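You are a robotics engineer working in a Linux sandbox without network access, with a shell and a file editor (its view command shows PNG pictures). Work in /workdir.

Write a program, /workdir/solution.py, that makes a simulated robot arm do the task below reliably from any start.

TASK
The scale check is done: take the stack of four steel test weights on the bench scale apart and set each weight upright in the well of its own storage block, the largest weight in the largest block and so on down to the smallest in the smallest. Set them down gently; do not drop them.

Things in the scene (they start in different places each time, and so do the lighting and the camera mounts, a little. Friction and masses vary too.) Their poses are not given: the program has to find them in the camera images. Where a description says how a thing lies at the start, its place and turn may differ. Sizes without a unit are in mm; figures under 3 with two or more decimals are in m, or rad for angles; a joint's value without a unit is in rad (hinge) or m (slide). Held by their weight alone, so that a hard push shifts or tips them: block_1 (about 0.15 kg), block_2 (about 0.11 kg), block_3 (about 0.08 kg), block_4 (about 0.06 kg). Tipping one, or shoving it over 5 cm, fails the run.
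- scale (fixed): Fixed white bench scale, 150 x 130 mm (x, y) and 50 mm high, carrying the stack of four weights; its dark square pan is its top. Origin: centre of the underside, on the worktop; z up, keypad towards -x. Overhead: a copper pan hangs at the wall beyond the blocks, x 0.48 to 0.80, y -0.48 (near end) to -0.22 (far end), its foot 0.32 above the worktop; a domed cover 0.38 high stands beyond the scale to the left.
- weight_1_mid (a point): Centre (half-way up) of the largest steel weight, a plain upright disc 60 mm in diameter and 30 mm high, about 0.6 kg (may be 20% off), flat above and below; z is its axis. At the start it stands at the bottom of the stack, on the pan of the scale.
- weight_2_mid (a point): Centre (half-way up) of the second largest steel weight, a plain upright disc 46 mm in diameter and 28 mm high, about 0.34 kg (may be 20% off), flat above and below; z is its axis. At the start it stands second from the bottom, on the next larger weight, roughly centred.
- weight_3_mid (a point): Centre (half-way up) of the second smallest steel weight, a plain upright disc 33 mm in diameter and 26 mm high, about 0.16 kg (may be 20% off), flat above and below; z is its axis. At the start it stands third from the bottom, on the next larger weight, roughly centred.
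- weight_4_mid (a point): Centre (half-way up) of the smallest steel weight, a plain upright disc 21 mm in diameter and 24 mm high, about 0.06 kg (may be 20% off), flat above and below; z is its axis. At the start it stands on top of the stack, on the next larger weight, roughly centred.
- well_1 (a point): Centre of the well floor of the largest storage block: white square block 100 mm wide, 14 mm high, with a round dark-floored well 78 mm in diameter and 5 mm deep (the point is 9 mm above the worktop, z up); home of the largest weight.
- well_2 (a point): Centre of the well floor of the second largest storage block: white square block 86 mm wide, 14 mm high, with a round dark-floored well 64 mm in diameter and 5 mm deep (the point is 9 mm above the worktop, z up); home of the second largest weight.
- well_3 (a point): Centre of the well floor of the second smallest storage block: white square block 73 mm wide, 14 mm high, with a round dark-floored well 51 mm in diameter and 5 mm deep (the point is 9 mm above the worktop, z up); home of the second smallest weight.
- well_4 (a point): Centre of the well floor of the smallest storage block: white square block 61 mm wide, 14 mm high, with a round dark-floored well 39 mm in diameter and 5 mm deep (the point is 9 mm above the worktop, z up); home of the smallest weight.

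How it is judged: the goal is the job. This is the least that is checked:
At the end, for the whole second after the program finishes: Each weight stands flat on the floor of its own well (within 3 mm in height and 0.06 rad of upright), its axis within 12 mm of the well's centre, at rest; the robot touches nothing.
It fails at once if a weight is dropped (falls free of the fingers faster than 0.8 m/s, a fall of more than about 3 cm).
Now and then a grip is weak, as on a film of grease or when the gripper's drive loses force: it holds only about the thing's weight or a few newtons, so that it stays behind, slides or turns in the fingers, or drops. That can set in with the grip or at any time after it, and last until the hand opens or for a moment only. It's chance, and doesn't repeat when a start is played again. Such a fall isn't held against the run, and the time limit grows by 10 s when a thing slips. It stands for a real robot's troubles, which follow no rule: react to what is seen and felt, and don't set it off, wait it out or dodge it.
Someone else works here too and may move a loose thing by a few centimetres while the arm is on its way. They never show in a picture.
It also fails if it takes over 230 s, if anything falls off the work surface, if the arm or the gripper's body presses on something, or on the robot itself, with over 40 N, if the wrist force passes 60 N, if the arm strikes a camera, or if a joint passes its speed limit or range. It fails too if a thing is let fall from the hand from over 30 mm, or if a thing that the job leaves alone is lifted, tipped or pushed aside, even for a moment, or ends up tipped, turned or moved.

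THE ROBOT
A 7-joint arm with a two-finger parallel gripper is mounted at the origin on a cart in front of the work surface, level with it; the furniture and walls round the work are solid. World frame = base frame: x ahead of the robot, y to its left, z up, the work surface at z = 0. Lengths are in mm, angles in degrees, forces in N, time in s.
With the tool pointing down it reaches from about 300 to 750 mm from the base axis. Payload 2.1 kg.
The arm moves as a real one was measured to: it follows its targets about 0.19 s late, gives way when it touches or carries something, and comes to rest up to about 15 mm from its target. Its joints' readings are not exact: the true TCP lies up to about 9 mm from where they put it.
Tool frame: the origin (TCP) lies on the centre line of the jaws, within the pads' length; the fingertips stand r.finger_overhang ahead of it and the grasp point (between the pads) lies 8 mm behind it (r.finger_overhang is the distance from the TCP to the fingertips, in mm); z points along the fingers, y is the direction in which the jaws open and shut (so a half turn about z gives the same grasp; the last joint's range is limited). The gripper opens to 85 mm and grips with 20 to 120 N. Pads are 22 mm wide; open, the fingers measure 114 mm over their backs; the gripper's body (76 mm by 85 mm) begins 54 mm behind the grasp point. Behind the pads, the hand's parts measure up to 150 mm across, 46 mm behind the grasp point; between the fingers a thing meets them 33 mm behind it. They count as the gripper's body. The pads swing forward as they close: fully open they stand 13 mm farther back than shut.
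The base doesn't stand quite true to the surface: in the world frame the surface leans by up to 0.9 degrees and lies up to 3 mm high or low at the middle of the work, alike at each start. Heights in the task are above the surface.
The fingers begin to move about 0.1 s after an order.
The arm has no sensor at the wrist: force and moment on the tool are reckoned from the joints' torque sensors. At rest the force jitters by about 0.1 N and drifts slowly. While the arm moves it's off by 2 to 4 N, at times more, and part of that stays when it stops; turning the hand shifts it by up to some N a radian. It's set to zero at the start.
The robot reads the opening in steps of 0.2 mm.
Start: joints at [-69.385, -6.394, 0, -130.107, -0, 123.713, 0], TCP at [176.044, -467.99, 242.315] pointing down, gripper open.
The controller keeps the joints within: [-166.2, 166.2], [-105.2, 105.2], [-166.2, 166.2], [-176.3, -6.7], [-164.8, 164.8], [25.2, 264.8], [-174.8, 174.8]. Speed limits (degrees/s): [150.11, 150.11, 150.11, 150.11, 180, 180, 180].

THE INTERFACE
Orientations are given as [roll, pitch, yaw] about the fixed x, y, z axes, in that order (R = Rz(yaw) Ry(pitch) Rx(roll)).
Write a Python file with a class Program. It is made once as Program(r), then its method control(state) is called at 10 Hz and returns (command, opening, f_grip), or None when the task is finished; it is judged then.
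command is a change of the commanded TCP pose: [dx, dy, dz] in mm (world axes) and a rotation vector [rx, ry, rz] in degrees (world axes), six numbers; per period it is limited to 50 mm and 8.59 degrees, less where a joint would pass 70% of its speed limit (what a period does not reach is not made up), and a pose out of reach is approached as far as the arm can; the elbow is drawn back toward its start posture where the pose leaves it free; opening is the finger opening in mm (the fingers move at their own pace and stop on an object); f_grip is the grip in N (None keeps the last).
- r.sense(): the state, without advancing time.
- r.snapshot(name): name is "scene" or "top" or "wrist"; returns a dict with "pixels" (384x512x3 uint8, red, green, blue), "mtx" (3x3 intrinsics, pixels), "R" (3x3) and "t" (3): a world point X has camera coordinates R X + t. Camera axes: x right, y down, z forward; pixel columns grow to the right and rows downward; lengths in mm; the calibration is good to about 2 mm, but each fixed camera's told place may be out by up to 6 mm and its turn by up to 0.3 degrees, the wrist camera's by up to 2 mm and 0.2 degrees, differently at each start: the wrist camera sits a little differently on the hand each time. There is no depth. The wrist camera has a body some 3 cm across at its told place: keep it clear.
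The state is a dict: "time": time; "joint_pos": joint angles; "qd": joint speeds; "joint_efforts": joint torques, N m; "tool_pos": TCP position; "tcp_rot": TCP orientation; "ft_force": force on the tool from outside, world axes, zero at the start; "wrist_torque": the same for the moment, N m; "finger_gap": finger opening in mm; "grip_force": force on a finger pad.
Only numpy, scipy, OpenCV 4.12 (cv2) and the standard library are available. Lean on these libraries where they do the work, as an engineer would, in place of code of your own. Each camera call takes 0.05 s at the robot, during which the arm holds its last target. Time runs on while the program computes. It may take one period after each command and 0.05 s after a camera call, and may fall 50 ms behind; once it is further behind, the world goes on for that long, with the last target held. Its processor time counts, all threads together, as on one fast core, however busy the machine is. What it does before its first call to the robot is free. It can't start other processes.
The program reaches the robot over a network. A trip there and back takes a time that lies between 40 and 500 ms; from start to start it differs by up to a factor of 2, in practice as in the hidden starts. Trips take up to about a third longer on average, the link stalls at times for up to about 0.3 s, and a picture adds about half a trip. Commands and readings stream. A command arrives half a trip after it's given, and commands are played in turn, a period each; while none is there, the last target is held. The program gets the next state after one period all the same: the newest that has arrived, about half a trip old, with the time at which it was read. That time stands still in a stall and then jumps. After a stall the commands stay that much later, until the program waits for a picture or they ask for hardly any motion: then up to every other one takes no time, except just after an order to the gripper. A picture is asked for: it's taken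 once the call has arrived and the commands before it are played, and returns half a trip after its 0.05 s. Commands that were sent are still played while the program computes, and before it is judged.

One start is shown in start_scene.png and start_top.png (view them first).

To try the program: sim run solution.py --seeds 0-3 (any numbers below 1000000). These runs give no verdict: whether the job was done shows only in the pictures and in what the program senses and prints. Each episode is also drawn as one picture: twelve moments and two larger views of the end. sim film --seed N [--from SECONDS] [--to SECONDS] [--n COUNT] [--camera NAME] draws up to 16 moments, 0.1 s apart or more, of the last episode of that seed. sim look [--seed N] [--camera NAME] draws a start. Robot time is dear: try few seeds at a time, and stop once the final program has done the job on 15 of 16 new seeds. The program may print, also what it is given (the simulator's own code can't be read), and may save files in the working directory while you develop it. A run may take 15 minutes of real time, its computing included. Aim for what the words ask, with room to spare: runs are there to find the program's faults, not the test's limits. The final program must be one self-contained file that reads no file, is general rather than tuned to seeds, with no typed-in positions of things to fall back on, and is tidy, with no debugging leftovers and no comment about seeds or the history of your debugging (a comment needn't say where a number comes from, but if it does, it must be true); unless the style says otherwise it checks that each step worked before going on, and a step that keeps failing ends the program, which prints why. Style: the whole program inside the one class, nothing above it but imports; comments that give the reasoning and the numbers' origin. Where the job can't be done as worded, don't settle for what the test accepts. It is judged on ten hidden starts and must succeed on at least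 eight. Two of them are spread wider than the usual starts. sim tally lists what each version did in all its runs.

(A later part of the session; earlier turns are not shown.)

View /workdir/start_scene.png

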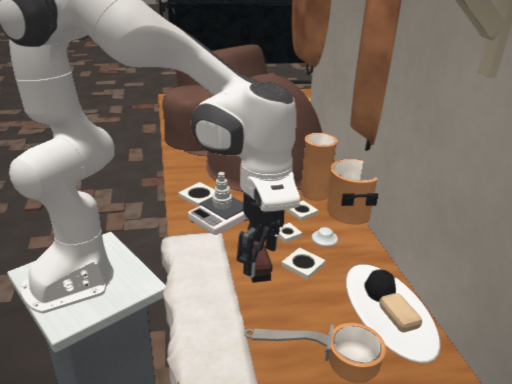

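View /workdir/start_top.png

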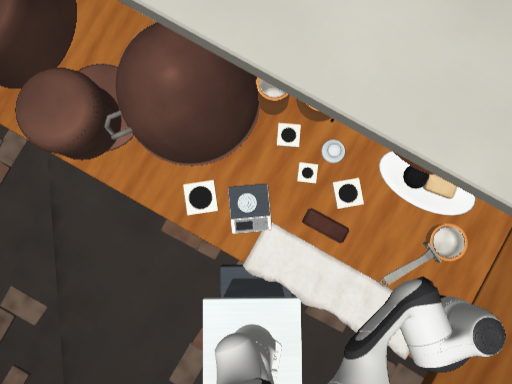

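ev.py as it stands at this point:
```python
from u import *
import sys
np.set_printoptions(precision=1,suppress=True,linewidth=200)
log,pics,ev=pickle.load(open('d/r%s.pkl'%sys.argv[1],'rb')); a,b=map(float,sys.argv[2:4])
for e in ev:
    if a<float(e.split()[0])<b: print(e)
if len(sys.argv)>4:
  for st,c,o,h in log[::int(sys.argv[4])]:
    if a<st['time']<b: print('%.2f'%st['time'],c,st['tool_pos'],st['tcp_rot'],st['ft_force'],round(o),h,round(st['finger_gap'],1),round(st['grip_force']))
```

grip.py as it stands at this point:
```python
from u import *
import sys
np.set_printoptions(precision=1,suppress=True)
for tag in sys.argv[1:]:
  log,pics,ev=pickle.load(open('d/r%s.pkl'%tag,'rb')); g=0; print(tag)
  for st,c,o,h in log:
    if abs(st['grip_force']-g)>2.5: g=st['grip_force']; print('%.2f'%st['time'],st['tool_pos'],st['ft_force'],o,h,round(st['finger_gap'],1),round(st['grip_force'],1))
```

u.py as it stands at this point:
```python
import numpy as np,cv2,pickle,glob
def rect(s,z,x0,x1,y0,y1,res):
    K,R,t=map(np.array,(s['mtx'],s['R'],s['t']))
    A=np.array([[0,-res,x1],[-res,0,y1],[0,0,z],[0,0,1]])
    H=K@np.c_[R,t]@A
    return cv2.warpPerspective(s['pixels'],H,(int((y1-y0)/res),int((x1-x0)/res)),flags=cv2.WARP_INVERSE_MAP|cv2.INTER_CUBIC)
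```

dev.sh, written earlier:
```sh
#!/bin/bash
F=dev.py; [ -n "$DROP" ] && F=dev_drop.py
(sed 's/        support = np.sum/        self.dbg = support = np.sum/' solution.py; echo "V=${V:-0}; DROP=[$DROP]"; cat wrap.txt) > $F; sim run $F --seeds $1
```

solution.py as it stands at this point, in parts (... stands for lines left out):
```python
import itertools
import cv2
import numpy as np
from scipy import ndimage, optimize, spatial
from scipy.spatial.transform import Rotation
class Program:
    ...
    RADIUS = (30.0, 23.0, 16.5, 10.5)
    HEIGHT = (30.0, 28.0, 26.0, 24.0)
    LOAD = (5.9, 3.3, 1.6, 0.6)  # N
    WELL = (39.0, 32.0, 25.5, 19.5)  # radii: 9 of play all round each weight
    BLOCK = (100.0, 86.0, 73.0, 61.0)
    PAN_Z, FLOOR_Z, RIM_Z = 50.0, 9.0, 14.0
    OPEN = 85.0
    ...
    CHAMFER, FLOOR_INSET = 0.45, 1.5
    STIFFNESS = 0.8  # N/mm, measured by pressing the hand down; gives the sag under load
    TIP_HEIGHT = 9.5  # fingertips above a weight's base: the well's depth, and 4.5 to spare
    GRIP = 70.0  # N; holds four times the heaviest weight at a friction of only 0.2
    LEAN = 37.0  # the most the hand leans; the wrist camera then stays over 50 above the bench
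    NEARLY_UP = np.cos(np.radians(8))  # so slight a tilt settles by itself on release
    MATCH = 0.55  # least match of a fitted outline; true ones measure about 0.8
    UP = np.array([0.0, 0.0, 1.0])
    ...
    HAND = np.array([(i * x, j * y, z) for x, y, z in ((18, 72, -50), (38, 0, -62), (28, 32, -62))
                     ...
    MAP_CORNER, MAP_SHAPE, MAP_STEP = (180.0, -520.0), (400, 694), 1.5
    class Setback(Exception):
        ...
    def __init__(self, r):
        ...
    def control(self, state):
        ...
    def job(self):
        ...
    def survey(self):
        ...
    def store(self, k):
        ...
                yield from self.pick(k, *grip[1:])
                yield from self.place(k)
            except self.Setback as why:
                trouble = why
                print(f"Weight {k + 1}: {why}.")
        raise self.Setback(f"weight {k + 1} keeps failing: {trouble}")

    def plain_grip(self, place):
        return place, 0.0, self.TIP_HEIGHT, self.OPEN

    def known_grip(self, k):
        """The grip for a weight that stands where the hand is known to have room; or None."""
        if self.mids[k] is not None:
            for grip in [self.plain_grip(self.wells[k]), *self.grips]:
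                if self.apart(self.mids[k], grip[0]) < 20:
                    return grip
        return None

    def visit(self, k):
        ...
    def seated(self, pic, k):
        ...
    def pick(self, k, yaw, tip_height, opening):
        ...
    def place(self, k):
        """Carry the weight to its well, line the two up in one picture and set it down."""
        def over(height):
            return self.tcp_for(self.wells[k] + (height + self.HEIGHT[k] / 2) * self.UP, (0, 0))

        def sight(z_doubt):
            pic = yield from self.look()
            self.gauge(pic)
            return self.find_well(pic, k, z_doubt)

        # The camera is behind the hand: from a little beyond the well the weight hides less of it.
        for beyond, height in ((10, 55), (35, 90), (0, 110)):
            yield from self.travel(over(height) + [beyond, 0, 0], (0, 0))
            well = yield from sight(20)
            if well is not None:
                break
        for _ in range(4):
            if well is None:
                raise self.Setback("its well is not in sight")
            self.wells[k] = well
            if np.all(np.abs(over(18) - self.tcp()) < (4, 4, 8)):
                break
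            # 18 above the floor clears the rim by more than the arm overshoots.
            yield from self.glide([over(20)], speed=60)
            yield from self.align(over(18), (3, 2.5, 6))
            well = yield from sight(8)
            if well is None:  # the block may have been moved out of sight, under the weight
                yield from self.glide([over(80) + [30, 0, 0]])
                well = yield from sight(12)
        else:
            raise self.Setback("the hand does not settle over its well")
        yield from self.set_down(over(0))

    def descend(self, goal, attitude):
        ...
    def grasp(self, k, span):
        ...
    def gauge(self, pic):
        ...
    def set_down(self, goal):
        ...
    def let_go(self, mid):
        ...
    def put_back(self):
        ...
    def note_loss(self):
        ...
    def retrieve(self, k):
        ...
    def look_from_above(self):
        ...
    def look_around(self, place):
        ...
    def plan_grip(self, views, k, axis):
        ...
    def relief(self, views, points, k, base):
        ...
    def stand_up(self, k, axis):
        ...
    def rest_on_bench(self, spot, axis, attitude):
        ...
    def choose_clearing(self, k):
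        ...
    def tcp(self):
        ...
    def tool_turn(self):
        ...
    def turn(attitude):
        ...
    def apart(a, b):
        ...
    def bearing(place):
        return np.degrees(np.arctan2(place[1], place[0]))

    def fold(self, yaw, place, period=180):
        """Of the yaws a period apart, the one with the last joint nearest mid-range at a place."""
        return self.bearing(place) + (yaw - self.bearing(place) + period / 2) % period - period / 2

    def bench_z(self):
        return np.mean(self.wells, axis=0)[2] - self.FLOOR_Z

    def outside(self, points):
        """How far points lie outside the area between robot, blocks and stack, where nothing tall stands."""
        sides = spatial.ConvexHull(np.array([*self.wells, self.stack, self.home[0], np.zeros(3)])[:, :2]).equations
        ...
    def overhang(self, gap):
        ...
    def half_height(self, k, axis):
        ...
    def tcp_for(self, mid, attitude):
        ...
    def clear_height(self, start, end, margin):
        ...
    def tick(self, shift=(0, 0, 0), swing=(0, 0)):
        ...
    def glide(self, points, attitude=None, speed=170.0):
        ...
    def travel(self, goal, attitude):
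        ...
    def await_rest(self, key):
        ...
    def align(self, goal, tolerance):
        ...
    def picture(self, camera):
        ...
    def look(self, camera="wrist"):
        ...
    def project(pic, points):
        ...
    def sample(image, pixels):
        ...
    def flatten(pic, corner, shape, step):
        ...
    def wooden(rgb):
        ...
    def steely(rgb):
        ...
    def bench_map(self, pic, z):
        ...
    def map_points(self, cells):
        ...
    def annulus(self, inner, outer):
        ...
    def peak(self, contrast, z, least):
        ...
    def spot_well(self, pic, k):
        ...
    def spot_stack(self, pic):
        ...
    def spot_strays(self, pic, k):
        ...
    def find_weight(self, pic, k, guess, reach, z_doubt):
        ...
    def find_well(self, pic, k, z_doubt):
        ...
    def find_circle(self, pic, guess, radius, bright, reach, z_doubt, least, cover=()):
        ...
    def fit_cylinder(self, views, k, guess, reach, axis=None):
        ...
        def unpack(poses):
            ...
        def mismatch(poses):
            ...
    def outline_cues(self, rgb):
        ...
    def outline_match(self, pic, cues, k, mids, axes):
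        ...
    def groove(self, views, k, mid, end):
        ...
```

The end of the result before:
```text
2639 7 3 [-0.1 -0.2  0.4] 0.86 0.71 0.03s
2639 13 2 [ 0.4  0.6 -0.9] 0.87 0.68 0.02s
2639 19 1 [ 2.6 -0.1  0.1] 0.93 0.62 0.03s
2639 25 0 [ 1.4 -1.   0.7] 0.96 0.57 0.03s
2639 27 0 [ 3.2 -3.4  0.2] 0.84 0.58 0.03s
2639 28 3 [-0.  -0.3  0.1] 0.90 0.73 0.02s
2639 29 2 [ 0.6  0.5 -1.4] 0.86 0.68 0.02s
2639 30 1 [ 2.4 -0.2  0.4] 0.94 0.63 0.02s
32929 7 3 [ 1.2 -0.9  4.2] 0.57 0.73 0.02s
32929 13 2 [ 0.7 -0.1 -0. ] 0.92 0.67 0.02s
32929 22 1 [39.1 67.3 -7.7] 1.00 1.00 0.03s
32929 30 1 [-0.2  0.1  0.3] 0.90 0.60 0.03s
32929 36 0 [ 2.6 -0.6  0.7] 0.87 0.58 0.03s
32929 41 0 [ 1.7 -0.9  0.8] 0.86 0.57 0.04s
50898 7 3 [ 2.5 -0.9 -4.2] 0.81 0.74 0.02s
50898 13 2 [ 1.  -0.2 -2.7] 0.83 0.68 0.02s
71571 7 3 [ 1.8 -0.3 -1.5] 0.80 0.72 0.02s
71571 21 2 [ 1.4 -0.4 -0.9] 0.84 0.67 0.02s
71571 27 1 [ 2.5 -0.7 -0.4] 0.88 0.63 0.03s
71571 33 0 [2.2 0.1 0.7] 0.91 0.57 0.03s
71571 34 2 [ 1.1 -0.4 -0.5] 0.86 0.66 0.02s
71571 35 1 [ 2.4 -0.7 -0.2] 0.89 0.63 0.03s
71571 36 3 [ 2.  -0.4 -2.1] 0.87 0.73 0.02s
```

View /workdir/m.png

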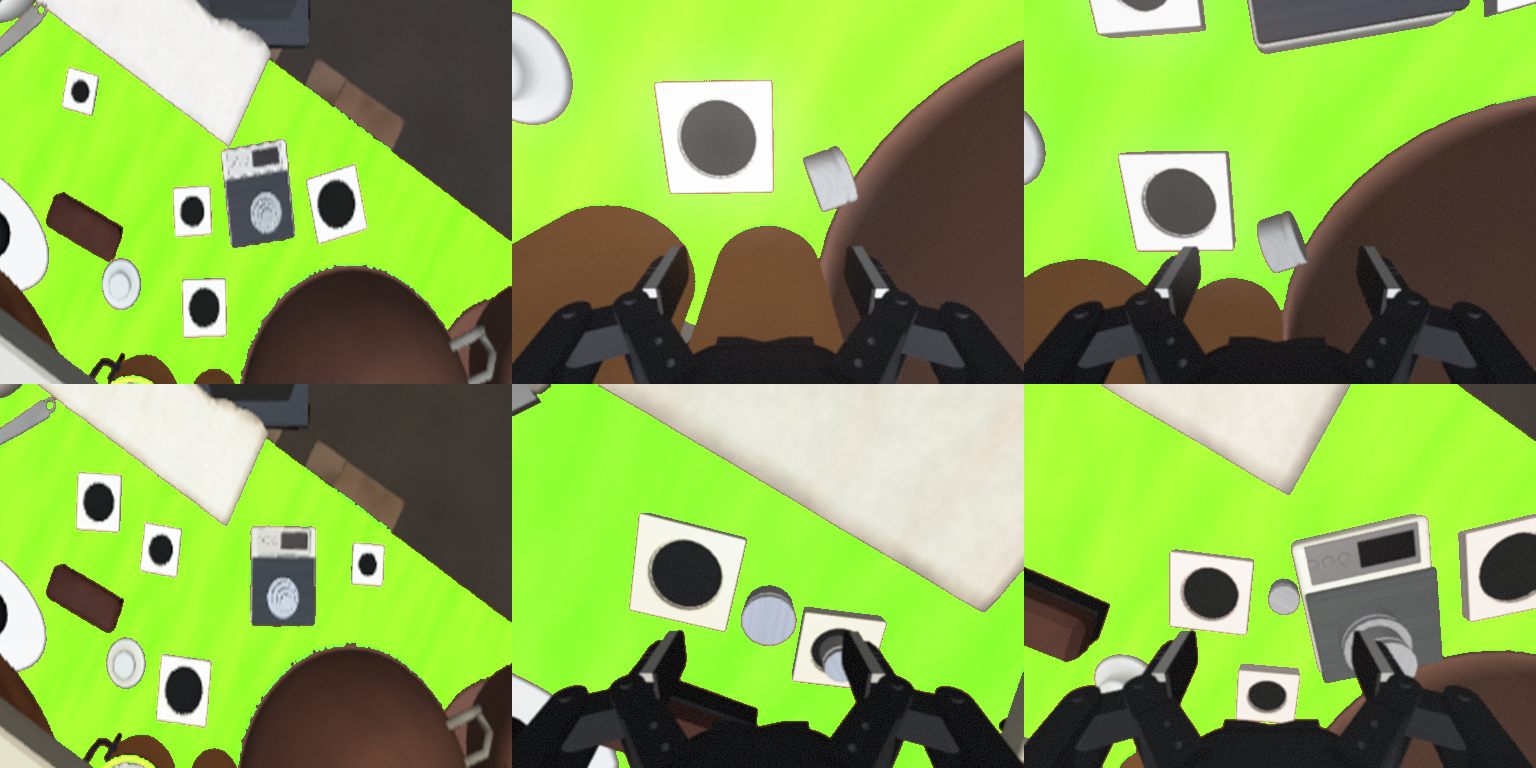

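```bash
cd /workdir; python3 - <<'E'
exec(open('ed.py').read())
rep('''        def over(height):
            return self.tcp_for(self.wells[k] + (height + self.HEIGHT[k] / 2) * self.UP, (0, 0))
''','''        attitude = (self.well_yaw(k), 0)

        def over(height):
            return self.tcp_for(self.wells[k] + (height + self.HEIGHT[k] / 2) * self.UP, attitude)
''')
rep("[beyond, 0, 0], (0, 0))","[beyond, 0, 0], attitude)")
rep('''    def plain_grip(self, place):
        return place, 0.0,''','''    def plain_grip(self, place, yaw=0.0):
        return place, yaw,''')
rep("[self.plain_grip(self.wells[k]), *self.grips]","[self.plain_grip(self.wells[k], self.well_yaw(k)), *self.grips]")
rep('''    def bench_z(self):''','''    def well_yaw(self, k):
        """Yaw for work at a well: none, unless the camera (81 behind the tool) would be over the stack."""
        def room(yaw):
            return min(self.apart(self.wells[k] + self.turn((yaw, 0)).apply([-81, 0, 0]), self.stack), 55)
        return max((0, 25, -25, 45, -45), key=room)

    def bench_z(self):''')
save()
E
DROP=3,2 ./dev.sh 11-14
```

```text
seed 11: ran (58.16 s, 1.29 s of it while the program computed)
  peaks (forces smoothed over 0.04 s; joint_speed as a share of its limit): {'wrist_N': 4.46, 'joint_speed': 0.2}
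  printed:
    tag 57365
    Weight 4: it slid in the fingers.
    37.0 INJECT drop 4 0.6523750864761011
    Weight 4: it slipped out of the fingers.
    39.9 pic 8 top 10.05 [561.2 -84.9  32.9] None None 0.00
    45.4 strays [444.2 -53.4  19.9] [579.2 -84.9  19.9] [561.2 -84.9   8.9] [457.7   6.6  -0.1]
    55.7 cyl pic 12 [444.2 -53.4  41.9] [448.3 -56.3  58.6] [ 76.  -60.2  24.4] 0.71
    Traceback (most recent call last):
      File "/workdir/dev_drop.py", line 856, in control
        try: o=super().control(st)
               ~~~~~~~~~~~~~~~^^^^
      File "/workdir/dev_drop.py", line 76, in control
        return next(self.steps), self.opening, self.GRIP
               ~~~~^^^^^^^^^^^^
      File "/workdir/dev_drop.py", line 88, in job
        yield from self.store(k)
      File "/workdir/dev_drop.py", line 130, in store
        yield from self.retrieve(k)
      File "/workdir/dev_drop.py", line 333, in retrieve
        attitude, z, span = self.plan_grip(views, k, axis)
                            ~~~~~~~~~~~~~~^^^^^^^^^^^^^^^^
      File "/workdir/dev_drop.py", line 884, in plan_grip
        o=super().plan_grip(*a); s.say('grip',np.array(o)); return o
                                              ~~~~~~~~^^^
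    ValueError: setting an array element with a sequence. The requested array has an inhomogeneous shape after 1 dimensions. The detected shape was (3,) + inhomogeneous part.
    
    55.7 end trip 0.46
seed 12: ran (36.45 s, 1.1 s of it while the program computed)
  peaks (forces smoothed over 0.04 s; joint_speed as a share of its limit): {'wrist_N': 4.79, 'joint_speed': 0.2}
  printed:
    tag 35495
    15.3 INJECT drop 4 0.48182383850602367
    Weight 4: it slipped out of the fingers.
    22.9 strays [562.9 180.6  21.7] [519.4 168.6  21.7] [513.4 162.6  10.7] [448.9  27.6   1.7]
    34.2 cyl pic 8 [562.9 180.6  43.7] [565.4 184.9  11.6] [88.2 46.5  7.9] 0.76
    Traceback (most recent call last):
      File "/workdir/dev_drop.py", line 856, in control
        try: o=super().control(st)
               ~~~~~~~~~~~~~~~^^^^
      File "/workdir/dev_drop.py", line 76, in control
        return next(self.steps), self.opening, self.GRIP
               ~~~~^^^^^^^^^^^^
      File "/workdir/dev_drop.py", line 88, in job
        yield from self.store(k)
      File "/workdir/dev_drop.py", line 130, in store
        yield from self.retrieve(k)
      File "/workdir/dev_drop.py", line 333, in retrieve
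        attitude, z, span = self.plan_grip(views, k, axis)
                            ~~~~~~~~~~~~~~^^^^^^^^^^^^^^^^
      File "/workdir/dev_drop.py", line 884, in plan_grip
        o=super().plan_grip(*a); s.say('grip',np.array(o)); return o
                                              ~~~~~~~~^^^
    ValueError: setting an array element with a sequence. The requested array has an inhomogeneous shape after 1 dimensions. The detected shape was (3,) + inhomogeneous part.
    
    34.2 end trip 0.33
seed 13: ran (40.03 s, 1.12 s of it while the program computed)
  peaks (forces smoothed over 0.04 s; joint_speed as a share of its limit): {'wrist_N': 24.17, 'joint_speed': 0.23}; upsets: ['block_1 was moved 32 mm at 2.4 s']
  printed:
    tag 43785
    16.9 INJECT drop 4 0.48259363675749284
    Weight 4: it slipped out of the fingers.
    25.4 strays [602.5 296.5  20.3] [ 370.  -372.5   20.3] [535.  304.    9.3] [499.   70.    0.3]
    37.7 cyl pic 8 [602.5 296.5  42.3] [608.7 300.1  11.7] [-6.2 99.7  4.1] 0.67
    Traceback (most recent call last):
      File "/workdir/dev_drop.py", line 856, in control
        try: o=super().control(st)
               ~~~~~~~~~~~~~~~^^^^
      File "/workdir/dev_drop.py", line 76, in control
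        return next(self.steps), self.opening, self.GRIP
               ~~~~^^^^^^^^^^^^
      File "/workdir/dev_drop.py", line 88, in job
        yield from self.store(k)
      File "/workdir/dev_drop.py", line 130, in store
        yield from self.retrieve(k)
      File "/workdir/dev_drop.py", line 333, in retrieve
        attitude, z, span = self.plan_grip(views, k, axis)
                            ~~~~~~~~~~~~~~^^^^^^^^^^^^^^^^
      File "/workdir/dev_drop.py", line 884, in plan_grip
        o=super().plan_grip(*a); s.say('grip',np.array(o)); return o
                                              ~~~~~~~~^^^
    ValueError: setting an array element with a sequence. The requested array has an inhomogeneous shape after 1 dimensions. The detected shape was (3,) + inhomogeneous part.
    
    37.7 end trip 0.42
seed 14: ran (55.24 s, 1.38 s of it while the program computed)
  peaks (forces smoothed over 0.04 s; joint_speed as a share of its limit): {'wrist_N': 4.54, 'joint_speed': 0.25}
  printed:
    tag 18264
    Weight 4: it slid in the fingers.
    38.8 INJECT drop 4 0.7795231655525999
    Weight 4: it slipped out of the fingers.
    43.5 strays [ 421.4 -320.    20. ] [ 320.9 -386.     9. ] [535.4   2.5  -0. ]
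    52.6 cyl pic 11 [ 421.4 -320.    42. ] [ 415.8 -317.    12.3] [ 1.6  3.  99.9] 0.72
    Traceback (most recent call last):
      File "/workdir/dev_drop.py", line 856, in control
        try: o=super().control(st)
               ~~~~~~~~~~~~~~~^^^^
      File "/workdir/dev_drop.py", line 76, in control
        return next(self.steps), self.opening, self.GRIP
               ~~~~^^^^^^^^^^^^
      File "/workdir/dev_drop.py", line 88, in job
        yield from self.store(k)
      File "/workdir/dev_drop.py", line 130, in store
        yield from self.retrieve(k)
      File "/workdir/dev_drop.py", line 333, in retrieve
        attitude, z, span = self.plan_grip(views, k, axis)
                            ~~~~~~~~~~~~~~^^^^^^^^^^^^^^^^
      File "/workdir/dev_drop.py", line 884, in plan_grip
        o=super().plan_grip(*a); s.say('grip',np.array(o)); return o
                                              ~~~~~~~~^^^
    ValueError: setting an array element with a sequence. The requested array has an inhomogeneous shape after 1 dimensions. The detected shape was (3,) + inhomogeneous part.
    
    52.6 end trip 0.50
seed 11 drawn, picture: /workdir/pics/film_17_11.png
seed 12 drawn, picture: /workdir/pics/film_17_12.png
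seed 13 drawn, picture: /workdir/pics/film_17_13.png
seed 14 drawn, picture: /workdir/pics/film_17_14.png
4 run
```

```bash
cd /workdir; sed -i "s/s.say('grip',np.array(o))/s.say('grip',np.hstack(o))/" wrap.txt; python3 ev.py 57365 0 36; python3 ev.py 18264 0 38; python3 grip.py 57365 18264; python3 ev.py 43785 26 38 4
cat > cy.py <<'E'
from u import *
import sys
from solution import Program
p=Program.__new__(Program); out=[]
for f in sys.argv[1:]:
    a,(mid,ax,m)=pickle.load(open(f,'rb')); k=a[1]
    u=np.cross(ax,[.3,.5,.1]);u/=np.linalg.norm(u);w=np.cross(ax,u);t=np.linspace(0,6.283,24)[:,None]; row=[]
    for pic in a[0]:
        c=p.project(pic,mid); im=cv2.resize(cv2.getRectSubPix(pic['rgb'],(100,100),tuple(c))[...,::-1],(300,300),interpolation=cv2.INTER_CUBIC)
        for sg,col in ((1,(0,255,0)),(-1,(255,0,0))):
            for q in p.project(pic,mid+sg*ax*p.HEIGHT[k]/2+p.RADIUS[k]*(np.cos(t)*u+np.sin(t)*w)): cv2.circle(im,tuple(np.int32((q-c)*3+150)),1,col,-1)
        row.append(im)
    while len(row)<3: row.append(row[0]*0)
    out.append(np.hstack(row+[cv2.resize(a[0][-1]['rgb'][...,::-1],(400,300))]))
cv2.imwrite('m.png',np.vstack(out))
E
python3 cy.py d/c57365* d/c35495* d/c43785* d/c18264*
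```

View /workdir/m.png

```text
5.8 pic 1 top 10.05 [447.  14. 158.] [457.7   6.6 157.9] [ 17.2  -7.8 -47.1] 0.98
7.5 pic 2 top 10.05 [457.7   6.6 157.9] [457.8   6.6 157.3] [  6.1  -0.6 -34.4] 0.97
12.3 pic 3 top 10.05 [457.8   6.6 157.3] [457.5   7.  156.5] [-1.2  0.4  2.2] 1.00
16.6 pic 4 top 10.05 [460.4   7.9 177.3] [467.7   7.5 164.3] [  5.7   0.1 -11.2] 0.59
25.2 pic 5 top 10.05 [457.5   7.  156.5] [457.3   6.1 156.7] [ -2.5  -1.6 -34.6] 0.92
32.0 pic 6 top 10.05 [457.3   6.1 156.7] [456.7   6.6 156.5] [-0.9  0.5  3.5] 0.99
5.9 pic 1 top 10.05 [528.  17. 158.] [535.4   2.5 158. ] [ 12.3 -15.3 -46.4] 0.91
7.8 pic 2 top 10.05 [535.4   2.5 158. ] [535.4   2.3 157.1] [  6.2  -1.7 -34.5] 0.93
13.8 pic 3 top 10.05 [535.4   2.3 157.1] [534.8   2.9 156.9] [-1.5  1.4  4.5] 0.98
18.2 pic 4 top 10.05 [538.3   2.4 177.4] [545.8   0.6 163.4] [ 5.8 -0.2 -9.9] 0.58
26.4 pic 5 top 10.05 [534.8   2.9 156.9] [534.5   0.6 156.7] [ -4.3  -1.3 -33.9] 0.86
32.4 pic 6 top 10.05 [534.5   0.6 156.7] [533.6   1.3 157. ] [-1.1  0.6  3.9] 0.97
36.8 pic 7 top 10.05 [537.5   1.2 177.8] [537.2   0.5 179. ] [-2.1 -0.   4.7] 0.71
57365
13.91 [459.2   6.5 154.7] [ 2.3 -0.3  0.6] 0.0 None 17.2 68.5
22.01 [457.9   6.5 154.7] [0.3 0.7 1. ] 41.0 None 20.9 0.5
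33.65 [458.4   6.1 153.5] [1.3 0.7 0.5] 0.0 None 17.4 68.3
37.74 [510.1 -34.5 177.7] [ 1.2  0.1 -0.8] 0.0 3 18.0 50.5
37.84 [524.4 -46.8 177. ] [0.5 0.6 2.1] 0.0 3 24.0 0.0
18264
15.36 [536.3   1.4 152.4] [0.4 0.7 1.8] 0.0 None 19.5 15.8
15.46 [536.7   1.3 152.8] [0.2 1.  0.4] 0.0 None 17.4 68.3
23.25 [535.3   1.3 152.8] [ 0.1  0.6 -0.7] 41.0 None 20.7 1.8
34.02 [535.    0.7 153.3] [-1.3  0.2  6. ] 0.0 None 18.2 44.8
34.12 [535.6   0.7 153.6] [-0.4  0.3  0.6] 0.0 None 17.4 68.4
39.69 [ 378.9 -286.3   91.4] [ 1.2  0.  -0.9] 0.0 3 23.8 0.0
37.7 cyl pic 8 [602.5 296.5  42.3] [608.7 300.1  11.7] [-6.2 99.7  4.1] 0.67
37.7 end trip 0.42
26.15 [ 175.9 -467.7  206.6] [ 175.3 -467.3  238.1] [179.3  -1.  -69.8] [1.2 0.8 0.1] 41 None 41.0 0
26.62 [ 175.9 -467.7  159.6] [ 174.7 -466.1  231.3] [179.3  -0.2 -69.1] [0.3 0.2 1.5] 41 None 41.0 0
27.02 [ 175.9 -467.7   96.7] [ 174.6 -465.7  202.2] [179.2   0.7 -67. ] [0.7 0.6 1.2] 41 None 41.0 0
27.40 [ 213.8 -407.1   92.3] [ 174.4 -465.2  159.6] [179.2   0.9 -64.4] [1.  0.4 1.4] 41 None 41.0 0
27.82 [ 259.3 -334.5   92.3] [ 175.7 -462.7  103.4] [179.4   0.9 -60.3] [-0.1 -0.6 -0.1] 41 None 41.0 0
28.23 [ 308.4 -256.    92.3] [ 216.1 -411.4   83.3] [-179.9    1.5  -54.3] [ 1.  -1.  -0.4] 41 None 41.0 0
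28.64 [ 359.4 -174.3   92.3] [ 265.1 -334.5   86.8] [-179.6    1.4  -48.3] [ 0.8 -0.9 -0.1] 41 None 41.0 0
28.97 [409.6 -94.  109.5] [ 303.4 -270.5   87.5] [179.9   1.4 -43. ] [ 2.3 -0.9 -0.1] 41 None 41.0 0
29.43 [450.7 -28.3 162.1] [ 360.3 -174.3   88.5] [179.6   1.2 -35.4] [ 1.3 -1.1 -1.4] 41 None 41.0 0
29.81 [495.5  43.4 176.3] [ 407.2 -100.1  101.3] [179.8  -0.4 -29.3] [ 1.7 -0.8  0.8] 41 None 41.0 0
30.21 [538.6 112.2 176.3] [451.4 -35.1 151.1] [179.8  -0.5 -23.1] [ 1.5 -1.6  0.8] 41 None 41.0 0
30.62 [568.1 159.4 136. ] [490.6  42.1 180. ] [-179.4   -1.4  -17.2] [ 1.  -1.6  0.7] 41 None 41.0 0
31.02 [593.3 199.8 111.5] [532.2 110.4 175.3] [-179.2   -1.1  -11.8] [ 1.9 -2.2  1.1] 41 None 41.0 0
31.40 [613.1 231.4 105.3] [554.9 155.2 141.5] [-179.6    0.5   -7.4] [ 2.1 -1.4  0.8] 41 None 41.0 0
31.83 [622.1 245.9 102.4] [583.8 198.7 111.2] [-179.2    0.6   -3.5] [ 1.1 -1.4  1. ] 41 None 41.0 0
32.24 [622.5 246.5 102.3] [594.8 216.  108.2] [179.4   1.4  -2.1] [-11.6 -10.7   6. ] 41 None 41.0 3
32.62 [622.5 246.5 102.3] [595.2 221.6 109.6] [178.3   1.6  -1.9] [-16.7 -12.5   8.1] 85 None 41.0 4
33.78 [622.5 265.8  92.3] [597.2 243.4 108.6] [178.5   1.5  -1.5] [-14.9  -3.4   8.3] 85 None 85.1 4
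34.19 [622.5 334.9  94.3] [597.2 243.3 108.5] [178.5   1.5  -1.5] [-15.2  -3.    9.9] 85 None 85.1 4
34.58 [622.5 346.5 102.3] [597.3 248.4 108. ] [177.8   1.6  -1.6] [-13.  -14.9  11.5] 85 None 85.1 7
34.91 [622.5 346.5  98.6] [605.2 309.9 100.3] [178.7   1.1   0.1] [ 1.8 -1.1  0.1] 85 None 85.1 0
36.13 [585.6 312.9  92.3] [621.3 343.5 100.4] [-180.    -0.7    0. ] [ 1.5 -0.7  0.7] 85 None 85.1 0
36.51 [567.5 296.5 102.3] [619.9 342.6  96.5] [179.9  -0.4  -0.1] [ 3.2 -0.1  0.4] 85 None 85.1 0
36.89 [567.5 296.5 102.3] [594.7 316.5  81.1] [179.    0.5  -0.3] [ 2.  -0.6 -1.2] 85 None 85.1 0
```

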